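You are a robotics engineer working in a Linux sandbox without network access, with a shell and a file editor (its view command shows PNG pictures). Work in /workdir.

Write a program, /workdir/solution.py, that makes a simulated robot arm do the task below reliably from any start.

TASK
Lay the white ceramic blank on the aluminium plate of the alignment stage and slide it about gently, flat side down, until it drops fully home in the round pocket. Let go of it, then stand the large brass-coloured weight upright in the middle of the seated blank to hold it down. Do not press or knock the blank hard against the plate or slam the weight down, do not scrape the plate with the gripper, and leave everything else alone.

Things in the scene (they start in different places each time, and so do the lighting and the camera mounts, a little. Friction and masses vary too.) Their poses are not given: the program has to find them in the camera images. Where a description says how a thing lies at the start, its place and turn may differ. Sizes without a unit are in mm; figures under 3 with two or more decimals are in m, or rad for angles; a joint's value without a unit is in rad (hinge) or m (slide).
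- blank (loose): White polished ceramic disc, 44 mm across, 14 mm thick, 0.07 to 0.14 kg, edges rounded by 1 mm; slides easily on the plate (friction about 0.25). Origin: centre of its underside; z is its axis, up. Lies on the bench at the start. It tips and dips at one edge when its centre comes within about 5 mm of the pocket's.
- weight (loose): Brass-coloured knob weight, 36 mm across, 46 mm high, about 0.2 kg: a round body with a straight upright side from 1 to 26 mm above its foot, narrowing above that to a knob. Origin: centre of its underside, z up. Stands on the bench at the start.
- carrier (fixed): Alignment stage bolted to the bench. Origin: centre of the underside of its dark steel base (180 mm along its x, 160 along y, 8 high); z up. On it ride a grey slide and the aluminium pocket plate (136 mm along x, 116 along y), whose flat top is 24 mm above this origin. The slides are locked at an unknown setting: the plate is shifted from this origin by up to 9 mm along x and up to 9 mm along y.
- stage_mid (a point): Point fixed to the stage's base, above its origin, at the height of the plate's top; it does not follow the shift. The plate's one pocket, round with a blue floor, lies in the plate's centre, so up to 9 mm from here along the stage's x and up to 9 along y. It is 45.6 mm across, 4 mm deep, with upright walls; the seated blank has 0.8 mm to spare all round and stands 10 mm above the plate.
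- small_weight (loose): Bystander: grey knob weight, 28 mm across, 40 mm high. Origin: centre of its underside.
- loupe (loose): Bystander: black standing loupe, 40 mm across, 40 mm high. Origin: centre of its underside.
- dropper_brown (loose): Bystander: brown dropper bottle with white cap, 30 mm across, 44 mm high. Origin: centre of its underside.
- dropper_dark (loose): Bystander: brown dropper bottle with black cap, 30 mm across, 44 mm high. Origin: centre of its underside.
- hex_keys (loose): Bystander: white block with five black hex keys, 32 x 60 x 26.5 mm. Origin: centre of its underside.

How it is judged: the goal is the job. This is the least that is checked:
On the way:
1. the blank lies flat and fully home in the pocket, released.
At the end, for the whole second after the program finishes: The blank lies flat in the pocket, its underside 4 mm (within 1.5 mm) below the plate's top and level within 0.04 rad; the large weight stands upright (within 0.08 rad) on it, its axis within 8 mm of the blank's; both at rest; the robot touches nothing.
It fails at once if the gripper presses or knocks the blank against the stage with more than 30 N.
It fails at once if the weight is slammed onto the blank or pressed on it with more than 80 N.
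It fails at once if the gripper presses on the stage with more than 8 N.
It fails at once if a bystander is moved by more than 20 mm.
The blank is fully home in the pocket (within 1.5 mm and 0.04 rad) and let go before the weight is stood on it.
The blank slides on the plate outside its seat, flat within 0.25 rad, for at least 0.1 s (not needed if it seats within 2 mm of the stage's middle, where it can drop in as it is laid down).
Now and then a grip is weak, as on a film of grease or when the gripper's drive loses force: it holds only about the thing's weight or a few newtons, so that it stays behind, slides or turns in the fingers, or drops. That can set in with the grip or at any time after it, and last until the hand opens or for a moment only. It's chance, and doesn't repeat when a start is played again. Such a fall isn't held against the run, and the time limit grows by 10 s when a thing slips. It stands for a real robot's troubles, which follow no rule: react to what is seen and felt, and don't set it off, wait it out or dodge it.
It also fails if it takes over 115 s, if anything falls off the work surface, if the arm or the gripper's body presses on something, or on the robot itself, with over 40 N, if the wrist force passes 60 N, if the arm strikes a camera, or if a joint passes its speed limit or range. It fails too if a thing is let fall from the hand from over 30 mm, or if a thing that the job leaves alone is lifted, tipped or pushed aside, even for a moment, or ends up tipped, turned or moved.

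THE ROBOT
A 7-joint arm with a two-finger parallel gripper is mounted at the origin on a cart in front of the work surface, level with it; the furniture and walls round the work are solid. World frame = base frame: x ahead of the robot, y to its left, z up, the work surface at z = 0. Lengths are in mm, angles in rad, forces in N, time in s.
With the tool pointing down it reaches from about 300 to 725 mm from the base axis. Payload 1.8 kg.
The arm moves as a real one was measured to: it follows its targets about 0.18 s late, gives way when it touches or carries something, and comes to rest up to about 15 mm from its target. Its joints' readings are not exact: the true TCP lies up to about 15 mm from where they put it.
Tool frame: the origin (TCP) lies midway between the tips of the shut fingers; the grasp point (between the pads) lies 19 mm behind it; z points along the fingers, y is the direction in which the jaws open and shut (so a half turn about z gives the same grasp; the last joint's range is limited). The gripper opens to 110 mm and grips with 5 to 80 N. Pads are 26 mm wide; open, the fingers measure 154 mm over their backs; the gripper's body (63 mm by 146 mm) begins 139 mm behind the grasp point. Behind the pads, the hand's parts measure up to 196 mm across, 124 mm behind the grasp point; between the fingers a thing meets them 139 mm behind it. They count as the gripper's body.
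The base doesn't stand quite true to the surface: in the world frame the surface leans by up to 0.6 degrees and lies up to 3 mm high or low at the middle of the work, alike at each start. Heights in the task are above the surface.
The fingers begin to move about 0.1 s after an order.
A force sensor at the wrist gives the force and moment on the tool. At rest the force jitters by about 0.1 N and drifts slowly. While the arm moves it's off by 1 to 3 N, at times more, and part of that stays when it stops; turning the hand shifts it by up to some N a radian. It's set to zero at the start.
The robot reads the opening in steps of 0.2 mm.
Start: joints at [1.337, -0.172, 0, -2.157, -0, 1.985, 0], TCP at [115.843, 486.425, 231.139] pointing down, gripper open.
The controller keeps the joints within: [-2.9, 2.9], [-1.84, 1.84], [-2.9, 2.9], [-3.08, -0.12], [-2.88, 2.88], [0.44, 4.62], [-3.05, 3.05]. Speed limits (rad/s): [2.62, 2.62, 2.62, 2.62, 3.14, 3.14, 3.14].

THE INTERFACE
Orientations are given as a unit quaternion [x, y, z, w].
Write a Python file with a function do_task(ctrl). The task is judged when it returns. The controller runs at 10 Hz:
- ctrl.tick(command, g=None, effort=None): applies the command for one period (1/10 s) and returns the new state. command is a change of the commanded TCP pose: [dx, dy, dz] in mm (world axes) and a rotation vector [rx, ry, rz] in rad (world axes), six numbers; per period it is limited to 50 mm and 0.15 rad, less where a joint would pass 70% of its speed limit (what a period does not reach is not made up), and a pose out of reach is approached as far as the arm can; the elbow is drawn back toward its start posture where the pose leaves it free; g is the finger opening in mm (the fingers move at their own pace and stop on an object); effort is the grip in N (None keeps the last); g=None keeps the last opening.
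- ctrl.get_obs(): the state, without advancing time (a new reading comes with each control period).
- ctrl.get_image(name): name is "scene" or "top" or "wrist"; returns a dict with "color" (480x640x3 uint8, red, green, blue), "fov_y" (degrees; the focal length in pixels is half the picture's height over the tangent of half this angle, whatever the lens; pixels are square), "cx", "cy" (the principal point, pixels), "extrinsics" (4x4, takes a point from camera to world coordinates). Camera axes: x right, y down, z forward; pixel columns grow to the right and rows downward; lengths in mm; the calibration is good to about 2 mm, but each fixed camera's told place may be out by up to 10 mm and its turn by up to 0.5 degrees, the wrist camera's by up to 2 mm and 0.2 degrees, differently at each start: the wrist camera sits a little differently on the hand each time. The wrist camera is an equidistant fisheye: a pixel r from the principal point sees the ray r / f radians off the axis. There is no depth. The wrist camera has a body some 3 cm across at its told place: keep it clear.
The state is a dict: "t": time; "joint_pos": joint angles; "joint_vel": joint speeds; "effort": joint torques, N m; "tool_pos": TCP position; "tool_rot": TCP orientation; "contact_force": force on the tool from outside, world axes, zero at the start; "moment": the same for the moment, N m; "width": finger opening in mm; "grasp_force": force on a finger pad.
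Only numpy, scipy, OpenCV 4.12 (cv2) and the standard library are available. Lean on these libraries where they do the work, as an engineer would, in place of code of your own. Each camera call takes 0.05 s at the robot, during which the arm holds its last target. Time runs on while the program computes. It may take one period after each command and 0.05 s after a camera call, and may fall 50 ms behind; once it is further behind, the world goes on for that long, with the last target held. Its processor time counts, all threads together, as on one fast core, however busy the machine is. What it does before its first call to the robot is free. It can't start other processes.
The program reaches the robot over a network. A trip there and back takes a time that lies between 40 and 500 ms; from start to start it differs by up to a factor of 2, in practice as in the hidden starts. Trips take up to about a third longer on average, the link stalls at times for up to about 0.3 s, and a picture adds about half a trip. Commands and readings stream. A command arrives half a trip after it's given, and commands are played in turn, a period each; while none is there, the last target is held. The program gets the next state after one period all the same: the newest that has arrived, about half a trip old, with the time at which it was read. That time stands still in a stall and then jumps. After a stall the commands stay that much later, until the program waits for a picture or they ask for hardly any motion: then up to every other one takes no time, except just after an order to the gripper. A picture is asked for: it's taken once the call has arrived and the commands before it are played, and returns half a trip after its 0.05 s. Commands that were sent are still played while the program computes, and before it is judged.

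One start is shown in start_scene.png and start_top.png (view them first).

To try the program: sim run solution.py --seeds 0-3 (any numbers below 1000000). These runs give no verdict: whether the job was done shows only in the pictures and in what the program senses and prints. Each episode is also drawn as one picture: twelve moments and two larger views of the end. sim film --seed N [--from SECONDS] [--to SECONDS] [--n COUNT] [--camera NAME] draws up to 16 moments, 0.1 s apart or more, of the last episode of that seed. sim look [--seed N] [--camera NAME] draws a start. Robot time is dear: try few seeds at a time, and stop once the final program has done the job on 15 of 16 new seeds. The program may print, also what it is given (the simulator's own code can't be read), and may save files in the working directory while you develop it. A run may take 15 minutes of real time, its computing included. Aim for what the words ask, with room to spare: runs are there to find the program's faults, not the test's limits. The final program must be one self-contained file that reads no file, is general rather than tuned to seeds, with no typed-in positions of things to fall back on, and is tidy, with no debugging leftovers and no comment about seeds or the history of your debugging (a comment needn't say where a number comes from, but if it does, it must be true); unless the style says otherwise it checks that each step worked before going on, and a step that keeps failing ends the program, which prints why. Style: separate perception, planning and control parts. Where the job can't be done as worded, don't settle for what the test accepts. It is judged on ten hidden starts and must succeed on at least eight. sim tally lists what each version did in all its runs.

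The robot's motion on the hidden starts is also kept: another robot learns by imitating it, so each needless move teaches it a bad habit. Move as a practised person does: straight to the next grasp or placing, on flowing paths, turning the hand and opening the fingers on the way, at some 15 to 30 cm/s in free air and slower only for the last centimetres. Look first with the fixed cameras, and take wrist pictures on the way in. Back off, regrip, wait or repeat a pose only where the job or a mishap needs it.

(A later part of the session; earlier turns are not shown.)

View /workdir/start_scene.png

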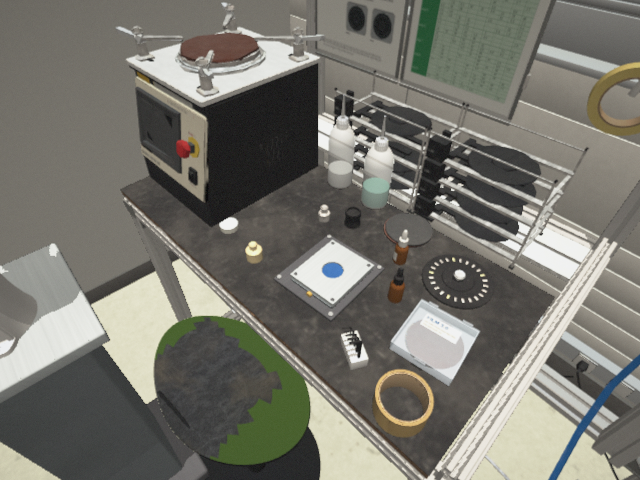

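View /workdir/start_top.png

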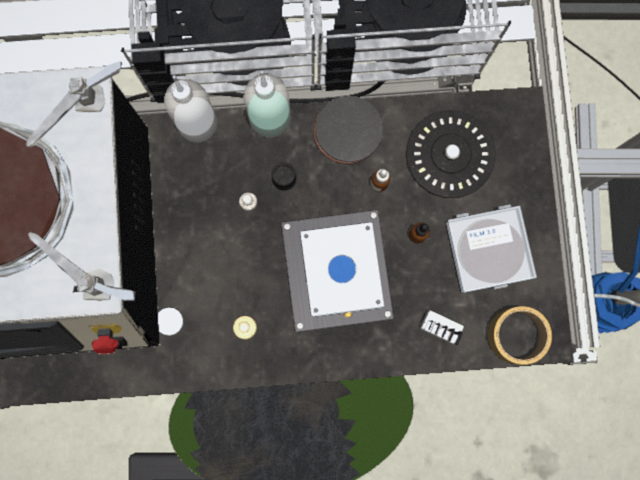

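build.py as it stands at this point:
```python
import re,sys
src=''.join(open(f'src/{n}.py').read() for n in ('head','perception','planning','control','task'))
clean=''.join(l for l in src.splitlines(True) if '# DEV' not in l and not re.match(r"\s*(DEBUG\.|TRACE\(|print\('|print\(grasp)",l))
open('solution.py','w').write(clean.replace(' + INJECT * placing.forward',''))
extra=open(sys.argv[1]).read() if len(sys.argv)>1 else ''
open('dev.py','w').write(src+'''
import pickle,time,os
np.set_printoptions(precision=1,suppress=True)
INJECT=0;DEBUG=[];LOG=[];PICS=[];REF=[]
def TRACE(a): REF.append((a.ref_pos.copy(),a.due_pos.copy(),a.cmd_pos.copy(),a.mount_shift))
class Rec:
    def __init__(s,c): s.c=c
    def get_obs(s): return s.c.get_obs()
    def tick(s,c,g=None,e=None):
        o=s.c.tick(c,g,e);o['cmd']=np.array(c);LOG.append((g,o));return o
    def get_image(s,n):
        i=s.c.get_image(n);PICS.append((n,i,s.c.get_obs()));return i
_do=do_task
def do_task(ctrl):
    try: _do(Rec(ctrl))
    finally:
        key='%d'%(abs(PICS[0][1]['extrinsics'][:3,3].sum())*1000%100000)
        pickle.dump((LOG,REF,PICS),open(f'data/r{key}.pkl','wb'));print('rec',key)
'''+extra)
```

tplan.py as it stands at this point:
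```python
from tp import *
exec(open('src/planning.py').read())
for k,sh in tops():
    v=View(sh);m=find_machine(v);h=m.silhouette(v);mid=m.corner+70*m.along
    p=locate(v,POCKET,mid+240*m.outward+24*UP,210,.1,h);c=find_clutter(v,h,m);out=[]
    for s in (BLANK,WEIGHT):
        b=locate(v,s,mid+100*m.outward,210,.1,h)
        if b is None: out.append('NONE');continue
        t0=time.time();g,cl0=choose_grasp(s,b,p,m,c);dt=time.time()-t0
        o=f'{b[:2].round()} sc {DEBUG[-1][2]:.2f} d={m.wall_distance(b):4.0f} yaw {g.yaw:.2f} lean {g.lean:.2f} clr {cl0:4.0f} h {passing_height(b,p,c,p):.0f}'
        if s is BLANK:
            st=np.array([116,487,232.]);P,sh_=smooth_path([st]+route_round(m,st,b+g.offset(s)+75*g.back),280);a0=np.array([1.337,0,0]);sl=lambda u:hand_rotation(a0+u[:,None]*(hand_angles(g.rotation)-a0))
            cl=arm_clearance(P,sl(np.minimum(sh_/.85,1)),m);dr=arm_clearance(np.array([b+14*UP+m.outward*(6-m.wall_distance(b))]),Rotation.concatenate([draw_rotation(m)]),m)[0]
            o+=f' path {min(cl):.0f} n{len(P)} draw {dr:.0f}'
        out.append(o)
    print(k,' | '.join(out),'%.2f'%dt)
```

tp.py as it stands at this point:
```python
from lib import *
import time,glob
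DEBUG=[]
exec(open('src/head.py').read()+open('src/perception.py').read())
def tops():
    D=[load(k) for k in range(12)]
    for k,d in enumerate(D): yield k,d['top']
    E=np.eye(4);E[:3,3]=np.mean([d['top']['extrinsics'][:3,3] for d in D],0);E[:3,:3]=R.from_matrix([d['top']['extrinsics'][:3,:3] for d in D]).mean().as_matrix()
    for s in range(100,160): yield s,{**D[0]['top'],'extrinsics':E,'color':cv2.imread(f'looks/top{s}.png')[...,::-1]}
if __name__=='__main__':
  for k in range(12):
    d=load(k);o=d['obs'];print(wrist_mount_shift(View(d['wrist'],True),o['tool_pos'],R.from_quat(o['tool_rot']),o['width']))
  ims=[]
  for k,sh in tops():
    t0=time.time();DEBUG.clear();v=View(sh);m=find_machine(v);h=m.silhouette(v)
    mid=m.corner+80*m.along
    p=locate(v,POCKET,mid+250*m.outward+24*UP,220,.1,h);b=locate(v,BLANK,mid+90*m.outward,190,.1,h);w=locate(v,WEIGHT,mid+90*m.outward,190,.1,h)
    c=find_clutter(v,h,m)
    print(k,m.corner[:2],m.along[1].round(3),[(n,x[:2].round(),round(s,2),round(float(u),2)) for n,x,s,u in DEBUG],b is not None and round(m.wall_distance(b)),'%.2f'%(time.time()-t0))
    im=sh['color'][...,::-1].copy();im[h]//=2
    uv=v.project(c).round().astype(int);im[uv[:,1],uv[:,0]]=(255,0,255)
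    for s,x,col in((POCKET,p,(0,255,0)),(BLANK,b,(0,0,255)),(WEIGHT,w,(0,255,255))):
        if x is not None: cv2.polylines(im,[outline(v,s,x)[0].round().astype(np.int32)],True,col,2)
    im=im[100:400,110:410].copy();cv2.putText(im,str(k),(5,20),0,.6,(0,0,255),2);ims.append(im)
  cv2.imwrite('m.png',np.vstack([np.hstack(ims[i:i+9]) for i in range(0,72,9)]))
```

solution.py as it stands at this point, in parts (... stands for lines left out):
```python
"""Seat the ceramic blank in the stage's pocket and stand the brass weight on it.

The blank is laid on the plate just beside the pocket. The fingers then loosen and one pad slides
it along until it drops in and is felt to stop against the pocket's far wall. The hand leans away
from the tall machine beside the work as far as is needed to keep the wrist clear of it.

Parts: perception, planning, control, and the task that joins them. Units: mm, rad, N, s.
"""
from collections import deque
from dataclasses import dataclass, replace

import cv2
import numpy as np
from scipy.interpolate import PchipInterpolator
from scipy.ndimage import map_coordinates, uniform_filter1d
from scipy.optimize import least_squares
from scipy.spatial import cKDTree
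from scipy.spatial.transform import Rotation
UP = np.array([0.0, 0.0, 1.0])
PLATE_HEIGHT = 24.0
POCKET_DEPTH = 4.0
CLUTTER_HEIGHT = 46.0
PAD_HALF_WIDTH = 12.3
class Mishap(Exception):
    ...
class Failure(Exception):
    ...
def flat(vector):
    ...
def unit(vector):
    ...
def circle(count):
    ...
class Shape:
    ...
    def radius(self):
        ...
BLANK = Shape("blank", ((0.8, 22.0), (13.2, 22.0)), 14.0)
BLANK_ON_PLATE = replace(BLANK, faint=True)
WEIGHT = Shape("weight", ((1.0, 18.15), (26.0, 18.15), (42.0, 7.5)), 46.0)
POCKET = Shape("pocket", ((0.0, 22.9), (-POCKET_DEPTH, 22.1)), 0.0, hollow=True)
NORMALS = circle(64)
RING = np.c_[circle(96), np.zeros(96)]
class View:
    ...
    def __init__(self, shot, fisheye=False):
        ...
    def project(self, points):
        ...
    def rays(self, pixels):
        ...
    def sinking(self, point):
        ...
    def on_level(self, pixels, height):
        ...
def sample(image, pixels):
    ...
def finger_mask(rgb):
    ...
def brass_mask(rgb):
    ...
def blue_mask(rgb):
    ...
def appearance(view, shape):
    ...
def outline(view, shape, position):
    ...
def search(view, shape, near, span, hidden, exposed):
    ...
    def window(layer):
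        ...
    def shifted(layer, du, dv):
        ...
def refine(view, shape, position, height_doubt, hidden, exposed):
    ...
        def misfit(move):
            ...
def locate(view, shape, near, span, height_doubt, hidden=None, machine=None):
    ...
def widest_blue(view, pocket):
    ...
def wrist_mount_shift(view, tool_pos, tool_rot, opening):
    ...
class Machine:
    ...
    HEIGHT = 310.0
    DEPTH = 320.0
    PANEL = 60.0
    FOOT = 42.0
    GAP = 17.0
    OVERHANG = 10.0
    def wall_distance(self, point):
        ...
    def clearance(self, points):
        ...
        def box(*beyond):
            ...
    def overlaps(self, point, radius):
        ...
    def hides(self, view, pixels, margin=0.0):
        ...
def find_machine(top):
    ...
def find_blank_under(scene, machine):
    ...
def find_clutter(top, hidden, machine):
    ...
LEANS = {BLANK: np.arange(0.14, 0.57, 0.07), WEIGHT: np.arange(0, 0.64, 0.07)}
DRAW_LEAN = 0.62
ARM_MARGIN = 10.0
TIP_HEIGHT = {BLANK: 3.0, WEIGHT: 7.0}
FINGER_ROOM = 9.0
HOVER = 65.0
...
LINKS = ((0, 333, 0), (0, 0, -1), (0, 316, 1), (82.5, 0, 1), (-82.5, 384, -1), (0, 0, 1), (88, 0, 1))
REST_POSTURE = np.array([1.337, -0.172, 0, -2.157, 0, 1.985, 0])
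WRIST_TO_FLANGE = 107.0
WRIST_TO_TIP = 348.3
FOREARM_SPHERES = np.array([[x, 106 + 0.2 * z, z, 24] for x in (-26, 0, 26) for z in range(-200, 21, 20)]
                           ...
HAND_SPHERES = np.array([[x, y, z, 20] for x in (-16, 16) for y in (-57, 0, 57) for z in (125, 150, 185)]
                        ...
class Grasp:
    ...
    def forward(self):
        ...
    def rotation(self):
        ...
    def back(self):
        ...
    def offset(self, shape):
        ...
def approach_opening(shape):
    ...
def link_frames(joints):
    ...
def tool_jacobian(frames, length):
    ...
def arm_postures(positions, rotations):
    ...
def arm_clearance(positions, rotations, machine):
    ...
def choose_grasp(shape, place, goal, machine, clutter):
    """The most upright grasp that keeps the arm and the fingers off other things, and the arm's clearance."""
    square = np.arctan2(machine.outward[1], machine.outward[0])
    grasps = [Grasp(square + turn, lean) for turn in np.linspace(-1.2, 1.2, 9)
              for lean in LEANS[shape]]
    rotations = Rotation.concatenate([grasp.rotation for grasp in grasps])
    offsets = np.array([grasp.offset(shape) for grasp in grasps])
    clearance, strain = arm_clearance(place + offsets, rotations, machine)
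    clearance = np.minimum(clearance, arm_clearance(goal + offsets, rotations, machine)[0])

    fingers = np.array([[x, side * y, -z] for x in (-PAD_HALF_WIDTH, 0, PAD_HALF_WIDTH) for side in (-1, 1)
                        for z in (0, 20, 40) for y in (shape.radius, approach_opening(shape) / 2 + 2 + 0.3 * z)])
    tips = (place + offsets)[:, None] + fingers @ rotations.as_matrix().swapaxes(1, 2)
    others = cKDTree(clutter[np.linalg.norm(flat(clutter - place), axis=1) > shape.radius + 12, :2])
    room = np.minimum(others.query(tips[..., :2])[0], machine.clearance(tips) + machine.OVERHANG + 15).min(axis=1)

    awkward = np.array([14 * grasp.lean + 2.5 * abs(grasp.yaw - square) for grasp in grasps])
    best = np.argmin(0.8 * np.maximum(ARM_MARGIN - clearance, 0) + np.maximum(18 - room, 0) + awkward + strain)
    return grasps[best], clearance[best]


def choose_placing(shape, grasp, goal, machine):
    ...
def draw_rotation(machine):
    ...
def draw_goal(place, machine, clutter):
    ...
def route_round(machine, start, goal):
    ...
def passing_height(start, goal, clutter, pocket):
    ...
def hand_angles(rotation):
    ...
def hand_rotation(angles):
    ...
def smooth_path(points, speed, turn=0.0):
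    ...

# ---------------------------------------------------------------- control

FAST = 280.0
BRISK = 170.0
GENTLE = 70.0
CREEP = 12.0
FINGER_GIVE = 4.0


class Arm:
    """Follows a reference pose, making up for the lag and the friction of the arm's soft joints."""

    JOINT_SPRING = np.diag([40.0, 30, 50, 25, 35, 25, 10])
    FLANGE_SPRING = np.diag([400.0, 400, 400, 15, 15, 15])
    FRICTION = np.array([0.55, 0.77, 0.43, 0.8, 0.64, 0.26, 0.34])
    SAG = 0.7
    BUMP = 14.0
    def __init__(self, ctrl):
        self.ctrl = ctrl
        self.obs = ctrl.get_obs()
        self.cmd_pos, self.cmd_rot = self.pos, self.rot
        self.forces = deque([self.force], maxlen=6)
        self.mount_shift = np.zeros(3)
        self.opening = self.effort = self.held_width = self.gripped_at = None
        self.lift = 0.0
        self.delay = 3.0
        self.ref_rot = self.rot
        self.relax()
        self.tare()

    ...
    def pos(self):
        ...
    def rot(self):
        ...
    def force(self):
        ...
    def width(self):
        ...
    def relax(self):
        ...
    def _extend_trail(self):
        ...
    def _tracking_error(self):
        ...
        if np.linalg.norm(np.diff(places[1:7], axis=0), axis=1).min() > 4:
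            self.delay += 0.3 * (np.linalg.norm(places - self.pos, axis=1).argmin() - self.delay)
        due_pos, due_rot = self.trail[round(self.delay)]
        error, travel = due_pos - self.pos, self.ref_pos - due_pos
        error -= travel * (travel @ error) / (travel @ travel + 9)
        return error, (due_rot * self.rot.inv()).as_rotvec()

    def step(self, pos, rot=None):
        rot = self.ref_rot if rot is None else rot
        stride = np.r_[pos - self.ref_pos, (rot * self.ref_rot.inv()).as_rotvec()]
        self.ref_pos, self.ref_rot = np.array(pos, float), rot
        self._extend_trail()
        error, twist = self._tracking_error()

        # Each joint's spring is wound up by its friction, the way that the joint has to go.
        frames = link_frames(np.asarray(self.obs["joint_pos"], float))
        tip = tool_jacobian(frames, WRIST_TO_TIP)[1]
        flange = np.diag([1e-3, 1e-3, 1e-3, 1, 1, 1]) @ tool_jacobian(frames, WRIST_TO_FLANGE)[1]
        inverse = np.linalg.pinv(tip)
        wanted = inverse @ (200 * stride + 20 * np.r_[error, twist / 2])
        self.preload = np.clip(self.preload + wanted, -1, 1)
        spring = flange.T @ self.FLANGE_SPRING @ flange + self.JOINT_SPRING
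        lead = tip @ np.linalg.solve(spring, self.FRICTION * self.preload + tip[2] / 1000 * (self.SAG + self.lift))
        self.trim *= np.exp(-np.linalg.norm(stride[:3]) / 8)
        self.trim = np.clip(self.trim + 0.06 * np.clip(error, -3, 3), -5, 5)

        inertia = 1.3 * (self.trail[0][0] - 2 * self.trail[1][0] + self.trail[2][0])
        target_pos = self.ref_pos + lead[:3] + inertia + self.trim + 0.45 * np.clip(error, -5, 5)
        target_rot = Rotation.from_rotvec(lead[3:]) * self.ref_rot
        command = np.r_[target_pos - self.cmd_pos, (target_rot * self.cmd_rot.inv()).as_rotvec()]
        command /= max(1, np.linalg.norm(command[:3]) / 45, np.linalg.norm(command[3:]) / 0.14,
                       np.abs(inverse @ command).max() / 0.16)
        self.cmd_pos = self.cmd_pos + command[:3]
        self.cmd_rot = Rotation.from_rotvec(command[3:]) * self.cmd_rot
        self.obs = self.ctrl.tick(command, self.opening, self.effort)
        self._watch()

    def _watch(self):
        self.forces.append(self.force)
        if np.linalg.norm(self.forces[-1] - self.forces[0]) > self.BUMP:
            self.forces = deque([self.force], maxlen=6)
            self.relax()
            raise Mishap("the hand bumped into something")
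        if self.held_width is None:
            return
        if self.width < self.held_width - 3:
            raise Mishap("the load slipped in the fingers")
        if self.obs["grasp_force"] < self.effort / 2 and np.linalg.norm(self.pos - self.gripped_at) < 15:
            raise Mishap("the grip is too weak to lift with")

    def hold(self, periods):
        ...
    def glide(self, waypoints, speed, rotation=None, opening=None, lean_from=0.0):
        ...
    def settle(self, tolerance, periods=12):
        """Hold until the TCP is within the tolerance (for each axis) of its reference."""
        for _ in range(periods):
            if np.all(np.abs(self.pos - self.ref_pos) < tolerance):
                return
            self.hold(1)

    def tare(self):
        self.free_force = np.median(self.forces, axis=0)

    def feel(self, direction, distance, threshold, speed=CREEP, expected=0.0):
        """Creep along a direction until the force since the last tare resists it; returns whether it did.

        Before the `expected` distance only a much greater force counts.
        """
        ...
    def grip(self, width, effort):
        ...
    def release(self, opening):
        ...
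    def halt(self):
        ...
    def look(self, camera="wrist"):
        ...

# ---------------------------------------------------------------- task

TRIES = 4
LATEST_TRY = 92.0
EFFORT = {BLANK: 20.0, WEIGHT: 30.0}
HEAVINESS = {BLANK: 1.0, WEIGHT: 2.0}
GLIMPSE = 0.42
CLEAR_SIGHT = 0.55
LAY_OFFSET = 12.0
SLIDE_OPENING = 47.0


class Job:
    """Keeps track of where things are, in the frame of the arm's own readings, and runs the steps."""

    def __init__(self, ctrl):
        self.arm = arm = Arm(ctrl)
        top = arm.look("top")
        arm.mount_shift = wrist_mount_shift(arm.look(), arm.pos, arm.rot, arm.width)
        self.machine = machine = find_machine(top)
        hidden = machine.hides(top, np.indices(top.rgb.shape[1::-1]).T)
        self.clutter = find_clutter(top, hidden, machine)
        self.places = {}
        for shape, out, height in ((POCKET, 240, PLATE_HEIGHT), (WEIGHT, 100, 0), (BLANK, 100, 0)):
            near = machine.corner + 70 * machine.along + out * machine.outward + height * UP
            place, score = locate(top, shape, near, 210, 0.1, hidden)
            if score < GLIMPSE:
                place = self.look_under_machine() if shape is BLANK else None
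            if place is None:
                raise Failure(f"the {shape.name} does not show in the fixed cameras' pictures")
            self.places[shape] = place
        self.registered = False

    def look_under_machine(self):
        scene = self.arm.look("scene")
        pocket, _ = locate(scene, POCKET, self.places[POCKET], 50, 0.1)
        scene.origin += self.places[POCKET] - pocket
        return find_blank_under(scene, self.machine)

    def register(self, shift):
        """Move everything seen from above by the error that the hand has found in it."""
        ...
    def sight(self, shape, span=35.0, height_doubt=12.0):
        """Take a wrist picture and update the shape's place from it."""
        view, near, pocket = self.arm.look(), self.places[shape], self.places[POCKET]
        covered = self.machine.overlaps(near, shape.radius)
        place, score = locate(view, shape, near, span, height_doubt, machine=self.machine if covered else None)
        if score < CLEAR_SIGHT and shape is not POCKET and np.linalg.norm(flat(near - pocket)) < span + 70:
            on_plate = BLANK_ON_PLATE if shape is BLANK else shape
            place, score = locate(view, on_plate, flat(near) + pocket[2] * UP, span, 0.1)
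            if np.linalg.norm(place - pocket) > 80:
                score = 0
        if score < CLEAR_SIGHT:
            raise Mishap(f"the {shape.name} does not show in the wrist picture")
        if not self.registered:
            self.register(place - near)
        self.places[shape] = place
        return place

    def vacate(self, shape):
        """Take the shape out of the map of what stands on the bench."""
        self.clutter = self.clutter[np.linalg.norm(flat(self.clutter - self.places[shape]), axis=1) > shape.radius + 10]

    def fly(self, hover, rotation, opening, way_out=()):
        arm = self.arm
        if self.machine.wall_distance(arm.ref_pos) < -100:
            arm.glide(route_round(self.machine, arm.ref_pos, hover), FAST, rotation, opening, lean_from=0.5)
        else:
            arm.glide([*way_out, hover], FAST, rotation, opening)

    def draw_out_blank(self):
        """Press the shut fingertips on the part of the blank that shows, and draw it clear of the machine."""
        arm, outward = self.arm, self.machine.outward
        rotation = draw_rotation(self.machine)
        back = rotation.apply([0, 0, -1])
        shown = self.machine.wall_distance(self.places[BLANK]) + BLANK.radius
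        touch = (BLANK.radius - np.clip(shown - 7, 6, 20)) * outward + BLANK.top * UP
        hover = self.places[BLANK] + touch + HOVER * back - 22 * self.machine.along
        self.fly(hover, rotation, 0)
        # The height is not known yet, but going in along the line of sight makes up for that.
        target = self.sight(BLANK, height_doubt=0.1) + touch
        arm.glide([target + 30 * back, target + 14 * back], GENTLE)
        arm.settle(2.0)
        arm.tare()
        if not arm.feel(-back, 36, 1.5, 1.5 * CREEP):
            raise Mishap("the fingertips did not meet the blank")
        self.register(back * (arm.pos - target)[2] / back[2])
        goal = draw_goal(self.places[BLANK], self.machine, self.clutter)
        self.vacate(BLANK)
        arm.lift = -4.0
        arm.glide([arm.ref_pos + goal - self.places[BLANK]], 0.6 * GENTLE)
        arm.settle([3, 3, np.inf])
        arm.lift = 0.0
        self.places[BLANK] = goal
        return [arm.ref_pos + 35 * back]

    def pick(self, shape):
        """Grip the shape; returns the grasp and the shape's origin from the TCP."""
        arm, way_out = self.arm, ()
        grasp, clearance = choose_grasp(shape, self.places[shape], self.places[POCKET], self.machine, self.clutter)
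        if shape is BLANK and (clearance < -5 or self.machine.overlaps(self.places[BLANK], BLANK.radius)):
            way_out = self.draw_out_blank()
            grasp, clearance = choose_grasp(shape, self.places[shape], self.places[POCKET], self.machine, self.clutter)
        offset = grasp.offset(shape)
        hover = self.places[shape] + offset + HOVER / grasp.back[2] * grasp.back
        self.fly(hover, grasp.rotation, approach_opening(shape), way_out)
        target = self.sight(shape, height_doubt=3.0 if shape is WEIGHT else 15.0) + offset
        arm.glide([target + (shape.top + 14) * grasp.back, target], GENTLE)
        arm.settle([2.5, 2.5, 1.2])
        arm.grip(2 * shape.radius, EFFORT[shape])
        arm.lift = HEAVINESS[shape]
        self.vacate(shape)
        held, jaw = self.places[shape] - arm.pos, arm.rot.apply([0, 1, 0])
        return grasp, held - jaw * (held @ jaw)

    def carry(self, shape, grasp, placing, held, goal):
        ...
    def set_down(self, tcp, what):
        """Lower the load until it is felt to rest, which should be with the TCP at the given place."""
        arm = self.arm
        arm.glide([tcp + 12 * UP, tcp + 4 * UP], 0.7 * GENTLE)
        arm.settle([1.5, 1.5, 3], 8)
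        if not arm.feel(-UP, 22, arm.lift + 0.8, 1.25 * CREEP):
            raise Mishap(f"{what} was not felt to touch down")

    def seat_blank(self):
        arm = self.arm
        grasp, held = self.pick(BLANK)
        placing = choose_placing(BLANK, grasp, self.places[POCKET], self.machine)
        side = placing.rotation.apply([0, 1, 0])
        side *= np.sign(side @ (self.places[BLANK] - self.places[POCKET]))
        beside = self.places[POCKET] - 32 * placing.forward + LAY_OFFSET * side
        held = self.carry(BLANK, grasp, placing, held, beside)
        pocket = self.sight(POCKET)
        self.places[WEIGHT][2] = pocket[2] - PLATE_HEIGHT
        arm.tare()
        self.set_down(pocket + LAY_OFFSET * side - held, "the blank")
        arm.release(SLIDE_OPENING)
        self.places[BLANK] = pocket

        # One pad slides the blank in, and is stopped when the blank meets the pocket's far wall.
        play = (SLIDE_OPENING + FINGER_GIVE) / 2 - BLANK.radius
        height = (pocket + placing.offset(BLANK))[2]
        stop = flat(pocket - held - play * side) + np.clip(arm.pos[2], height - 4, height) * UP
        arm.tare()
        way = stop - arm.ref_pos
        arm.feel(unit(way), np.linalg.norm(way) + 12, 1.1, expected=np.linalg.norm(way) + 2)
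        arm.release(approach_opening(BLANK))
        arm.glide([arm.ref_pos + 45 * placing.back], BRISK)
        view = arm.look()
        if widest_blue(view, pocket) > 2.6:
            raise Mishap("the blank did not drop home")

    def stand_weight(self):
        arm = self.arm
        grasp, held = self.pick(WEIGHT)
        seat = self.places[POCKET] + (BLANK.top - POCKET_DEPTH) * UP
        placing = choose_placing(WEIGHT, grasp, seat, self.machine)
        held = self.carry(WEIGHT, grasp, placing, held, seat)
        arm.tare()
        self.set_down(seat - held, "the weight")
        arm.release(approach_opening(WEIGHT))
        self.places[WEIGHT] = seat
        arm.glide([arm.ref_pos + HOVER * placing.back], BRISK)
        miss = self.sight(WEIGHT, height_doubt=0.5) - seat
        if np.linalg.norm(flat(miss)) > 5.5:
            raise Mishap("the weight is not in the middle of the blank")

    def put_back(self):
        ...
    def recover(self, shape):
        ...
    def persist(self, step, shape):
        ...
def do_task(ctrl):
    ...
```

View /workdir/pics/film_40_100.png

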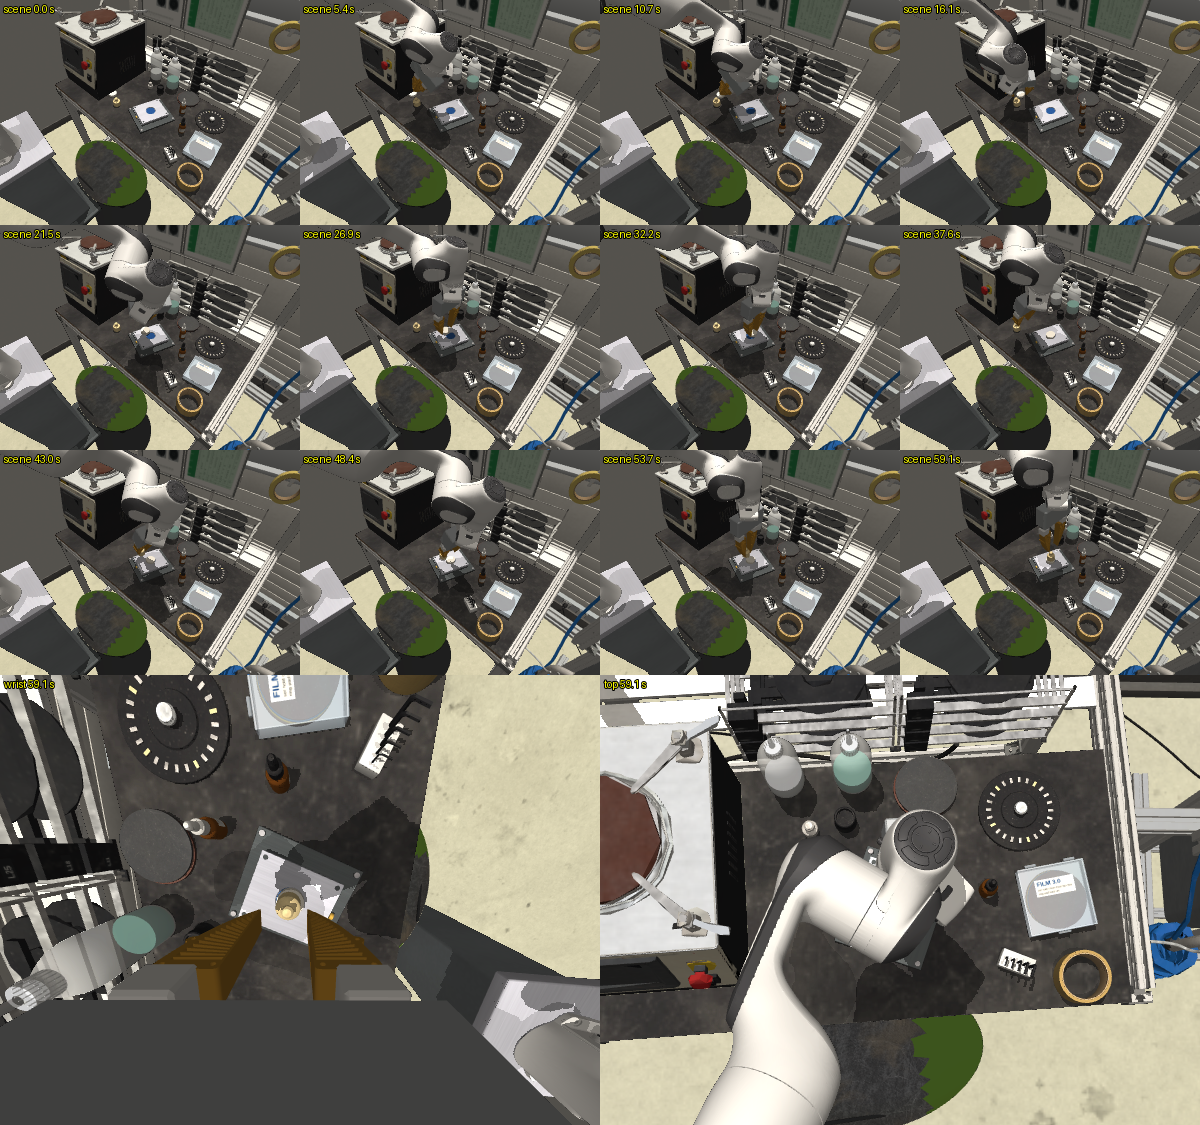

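```bash
cd /workdir && python3 - <<'E'
def sub(f,a,b):
    s=open(f).read(); assert s.count(a)==1,(f,a,s.count(a)); open(f,'w').write(s.replace(a,b))
c='src/control.py';t='src/task.py';p='src/planning.py';h='src/head.py'
sub(t,'''else 15.0) + offset
''','''else 15.0) + offset
        if way_out and self.machine.overlaps(self.places[shape], shape.radius - 3):
            raise Mishap("the blank did not come out from under the machine")
''')
sub(t,'''        self.places = {}
''','''        self.places = {}
        # Each thing is sought over the stretch of bench that lies beside the machine.
''')
sub(t,'''    def look_under_machine(self):
''','''    def look_under_machine(self):
        """Seek the blank from the side, with the scene camera brought into line by the pocket."""
''')
sub(t,'''way_out=()):
        arm''','''way_out=()):
        """Move the empty hand to a hover pose, round the machine if that is in the way."""
        arm''')
sub(t,'''and draw it clear of the machine."""
''','''and draw it clear of the machine.

        Returns the waypoints by which the fingertips leave it.
        """
''')
sub(t,'''    def seat_blank(self):
''','''    def seat_blank(self):
        """Lay the blank beside the pocket, slide it in, let go and see that it is home."""
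''')
sub(t,'''    def stand_weight(self):
''','''    def stand_weight(self):
        """Stand the weight on the seated blank, let go and see that it is in the middle."""
''')
sub(t,'''        if widest_blue(view, pocket) > 2.6:''','''        if widest_blue(view, pocket) > SEATED_GAP:''')
sub(t,'''        if np.linalg.norm(flat(miss)) > 5.5:''','''        if np.linalg.norm(flat(miss)) > CENTRED:''')
sub(t,'''SLIDE_OPENING = 47.0
''','''SLIDE_OPENING = 47.0
SEATED_GAP = 2.6
CENTRED = 5.5
''')
sub(t,'''GLIMPSE = 0.42
CLEAR_SIGHT = 0.55
''','''TOP_MATCH = 0.42
WRIST_MATCH = 0.55
''')
s=open(t).read().replace('GLIMPSE','TOP_MATCH').replace('CLEAR_SIGHT','WRIST_MATCH'); open(t,'w').write(s)
sub(p,'''np.linspace(-1.2, 1.2, 9)
              for lean''','''np.linspace(-1.2, 1.2, 9) for lean''')
sub(c,'''    def step(self, pos, rot=None):
''','''    def step(self, pos, rot=None):
        """Spend one period heading for the pose."""
''')
sub(c,'''    def _watch(self):
''','''    def _watch(self):
        """Raise a mishap on a bump or on a failing grip."""
''')
sub(c,'''    def tare(self):
''','''    def tare(self):
        """Note the force that the sensor reads while the hand is free."""
''')
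sub(c,"FINGER_GIVE = 4.0\n","FINGER_GIVE = 4.0  # how much less than a gripped thing's width the fingers read\n")
sub(c,"        self.lift = 0.0\n","        self.lift = 0.0  # upward force that the arm is asked to add\n")
sub(c,"        self.delay = 3.0\n","        self.delay = 3.0  # periods between a command and its reading\n")
sub(h,'''from the tall machine beside the work as far as is needed to keep the wrist clear of it.
''','''from the tall machine beside the work as far as is needed to keep the wrist clear of it, and a
blank that lies under the machine's edge is first drawn out with the fingertips.
''')
E
python3 build.py; python3 - <<'E'
import ast,re
s=open('/workdir/solution.py').read(); t=ast.parse(s)
names=set()
for n in ast.walk(t):
    if isinstance(n,(ast.FunctionDef,ast.ClassDef)): names.add(n.name)
    if isinstance(n,ast.Name) and isinstance(n.ctx,ast.Store): names.add(n.id)
    if isinstance(n,ast.alias): names.add(n.asname or n.name)
    if isinstance(n,ast.Attribute) and isinstance(n.ctx,ast.Store): names.add(n.attr)
print('used once:',[n for n in names if len(re.findall(r'\b'+n+r'\b',s))==1])
for f in ast.walk(t):
    if isinstance(f,ast.FunctionDef):
        st={n.id for n in ast.walk(f) if isinstance(n,ast.Name) and isinstance(n.ctx,ast.Store)}|{a.arg for a in f.args.args}
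        ld={n.id for n in ast.walk(f) if isinstance(n,ast.Name) and isinstance(n.ctx,ast.Load)}
        if st-ld-{'_'}: print(f.name,st-ld)
print('long',[i for i,l in enumerate(s.splitlines(),1) if len(l)>120])
E
grep -nE "print|DEBUG|TRACE|INJECT|DEV|seed" solution.py; sim run solution.py --seeds 200-203
```

```text
used once: ['do_task']
long []
945:                print(f"at {self.arm.obs['t']:.1f} s {mishap}")
957:        print("stopped:", failure)
959:        print("done: the blank is seated and the weight stands on it")
seed 200: ran (29.03 s, 0.22 s of it while the program computed)
  peaks (forces smoothed over 0.04 s; joint_speed as a share of its limit): {'wrist_N': 6.14, 'joint_speed': 0.41}
  printed:
    done: the blank is seated and the weight stands on it
seed 201: ran (71.81 s, 0.47 s of it while the program computed)
  peaks (forces smoothed over 0.04 s; joint_speed as a share of its limit): {'wrist_N': 7.73, 'joint_speed': 0.41}
  printed:
    at 8.5 s the grip is too weak to lift with
    at 38.3 s the weight is not in the middle of the blank
    at 49.5 s the weight was not felt to touch down
    at 57.3 s the grip is too weak to lift with
    done: the blank is seated and the weight stands on it
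seed 202: ran (29.63 s, 0.19 s of it while the program computed)
  peaks (forces smoothed over 0.04 s; joint_speed as a share of its limit): {'wrist_N': 5.43, 'joint_speed': 0.44}
  printed:
    done: the blank is seated and the weight stands on it
seed 203: ran (32.8 s, 0.21 s of it while the program computed)
  peaks (forces smoothed over 0.04 s; joint_speed as a share of its limit): {'wrist_N': 5.99, 'joint_speed': 0.44}
  printed:
    done: the blank is seated and the weight stands on it
seed 200 drawn, picture: /workdir/pics/film_44_200.png
seed 201 drawn, picture: /workdir/pics/film_44_201.png
seed 202 drawn, picture: /workdir/pics/film_44_202.png
seed 203 drawn, picture: /workdir/pics/film_44_203.png
4 run
```

View /workdir/pics/film_44_201.png

```bash
cd /workdir && sim film --seed 201 --from 29 --to 59 --n 16 --camera wrist
```

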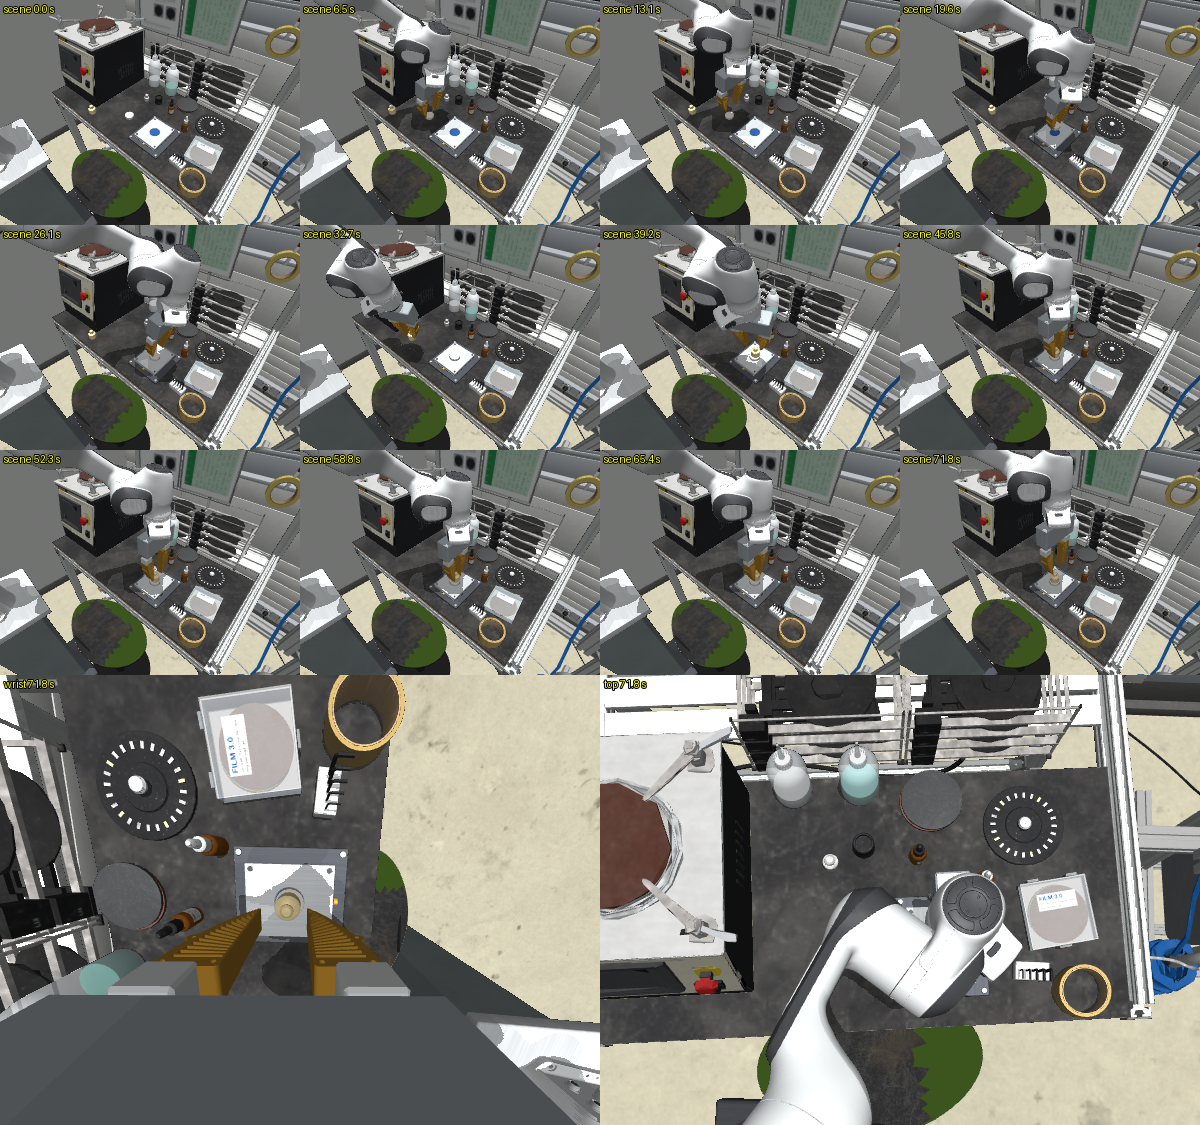

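```text
picture: /workdir/pics/part_4_201.png
```

View /workdir/pics/part_4_201.png

```bash
cd /workdir && sim run dev.py --seeds 201 | sed 's/np.float64//g;s/array//g'
```

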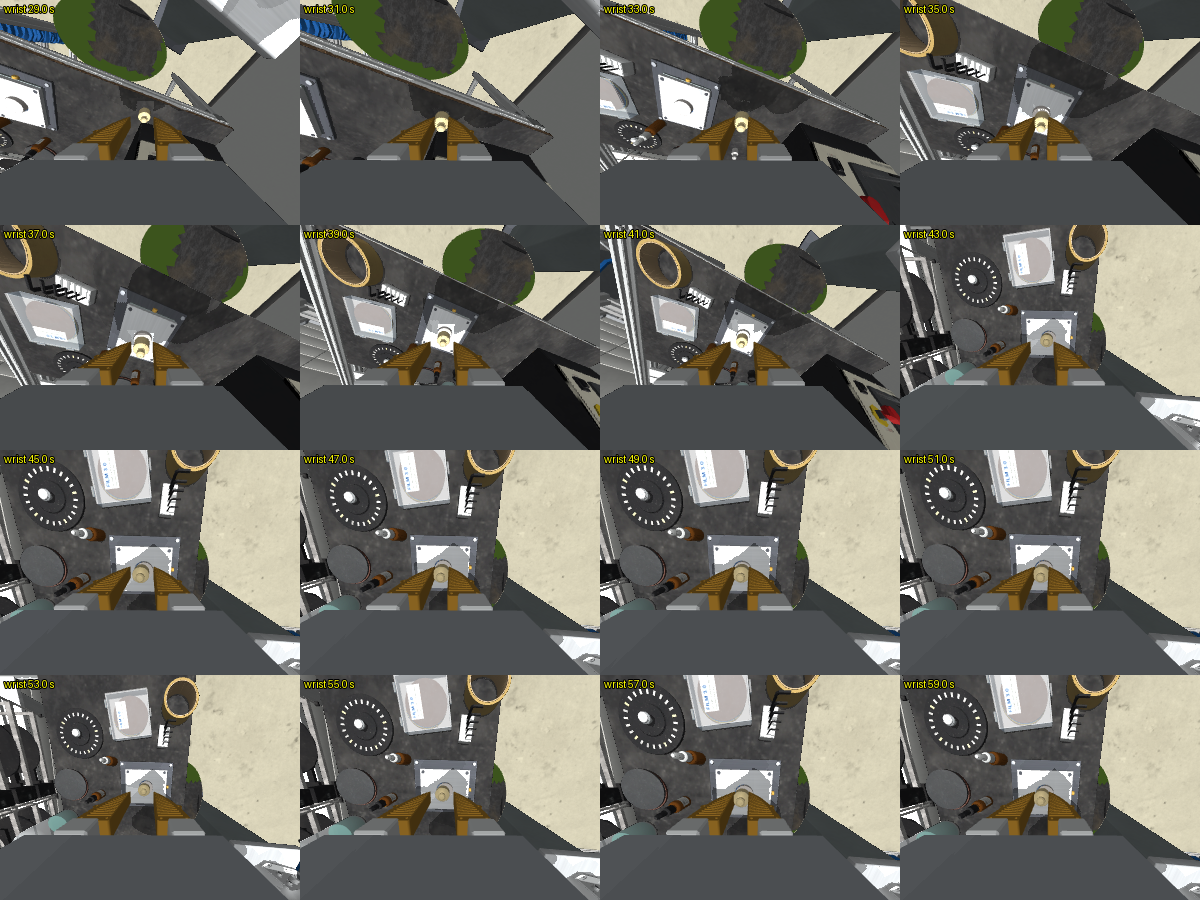

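```text
seed 201: ran (45.04 s, 0.35 s of it while the program computed)
  peaks (forces smoothed over 0.04 s; joint_speed as a share of its limit): {'wrist_N': 7.02, 'joint_speed': 0.41}
  printed:
    top ('pocket', ([ 534.1, -365.2,   24. ]), 0.92)
    top ('weight', ([418.5, -43.5,   0. ]), 0.81)
    top ('blank', ([ 529.4, -197. ,    0. ]), 0.98)
    Grasp(yaw=(-1.494828842691019), lean=(0.21000000000000002)) 13.203439674717131 159.84420583514344
    sight ('blank', ([ 523.9, -209.2,   -0. ]), 0.96) [ 523.7 -208.2   -2.5] [ -5.4 -11.1  -2.5]
    grip err [ 1.8 -0.4 -0.7] 40.095
    placing Grasp(yaw=(-1.494828842691019), lean=(0.21000000000000002))
    sight ('pocket', ([ 526.4, -376.8,   21.5]), 0.97) [ 526.3 -377.1   22.7] [-1.6 -0.5  1.2]
    down err [ 1.3  0.6 -1.7]
    push [0.2 1.  0.8]
    gap 1.4262164 ('blank', ([ 523.6, -380.7,   22.7]), 0.73) [-0.8 -2.5 -0. ]
    Grasp(yaw=(-2.694828842691019), lean=(0.35000000000000003)) 15.739978406875885 -1.5779323047612088
    sight ('weight', ([418.8, -50. ,  -1.3]), 0.71) [417.5 -51.2   1.5] [5.4 3.6 2.9]
    grip err [-0.3  0.  -1. ] 32.34
    placing Grasp(yaw=(-2.694828842691019), lean=(0.35000000000000003))
    down err [5.3 1.2 2. ]
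    sight ('weight', ([ 534.5, -376.3,   32.7]), 0.73) [ 533.7 -375.7   32.5] [ 7.4  1.4 -0.2]
    at 31.0 s the weight is not in the middle of the blank
    sight ('weight', ([ 535.2, -375.4,   32.5]), 0.8) [ 535.5 -375.3   28.6] [ 1.8  0.4 -3.9]
    Grasp(yaw=(-1.494828842691019), lean=(0.0)) 101.55926898187106 327.32037675675105
    sight ('weight', ([ 531.7, -376.7,   28.6]), 0.98) [ 531.5 -377.1   28.7] [-4.  -1.8  0.1]
    grip err [-0.4 -1.3  0.6] 33.0
    placing Grasp(yaw=(-1.494828842691019), lean=(0.0))
    down err [ 1.2 -1.1 -4. ]
    sight ('weight', ([ 527. , -379.4,   32.7]), 0.95) [ 527.3 -379.4   32.4] [ 1.  -2.3 -0.3]
    done: the blank is seated and the weight stands on it
    rec 1773
seed 201 drawn, picture: /workdir/pics/film_45_201.png
1 run
```

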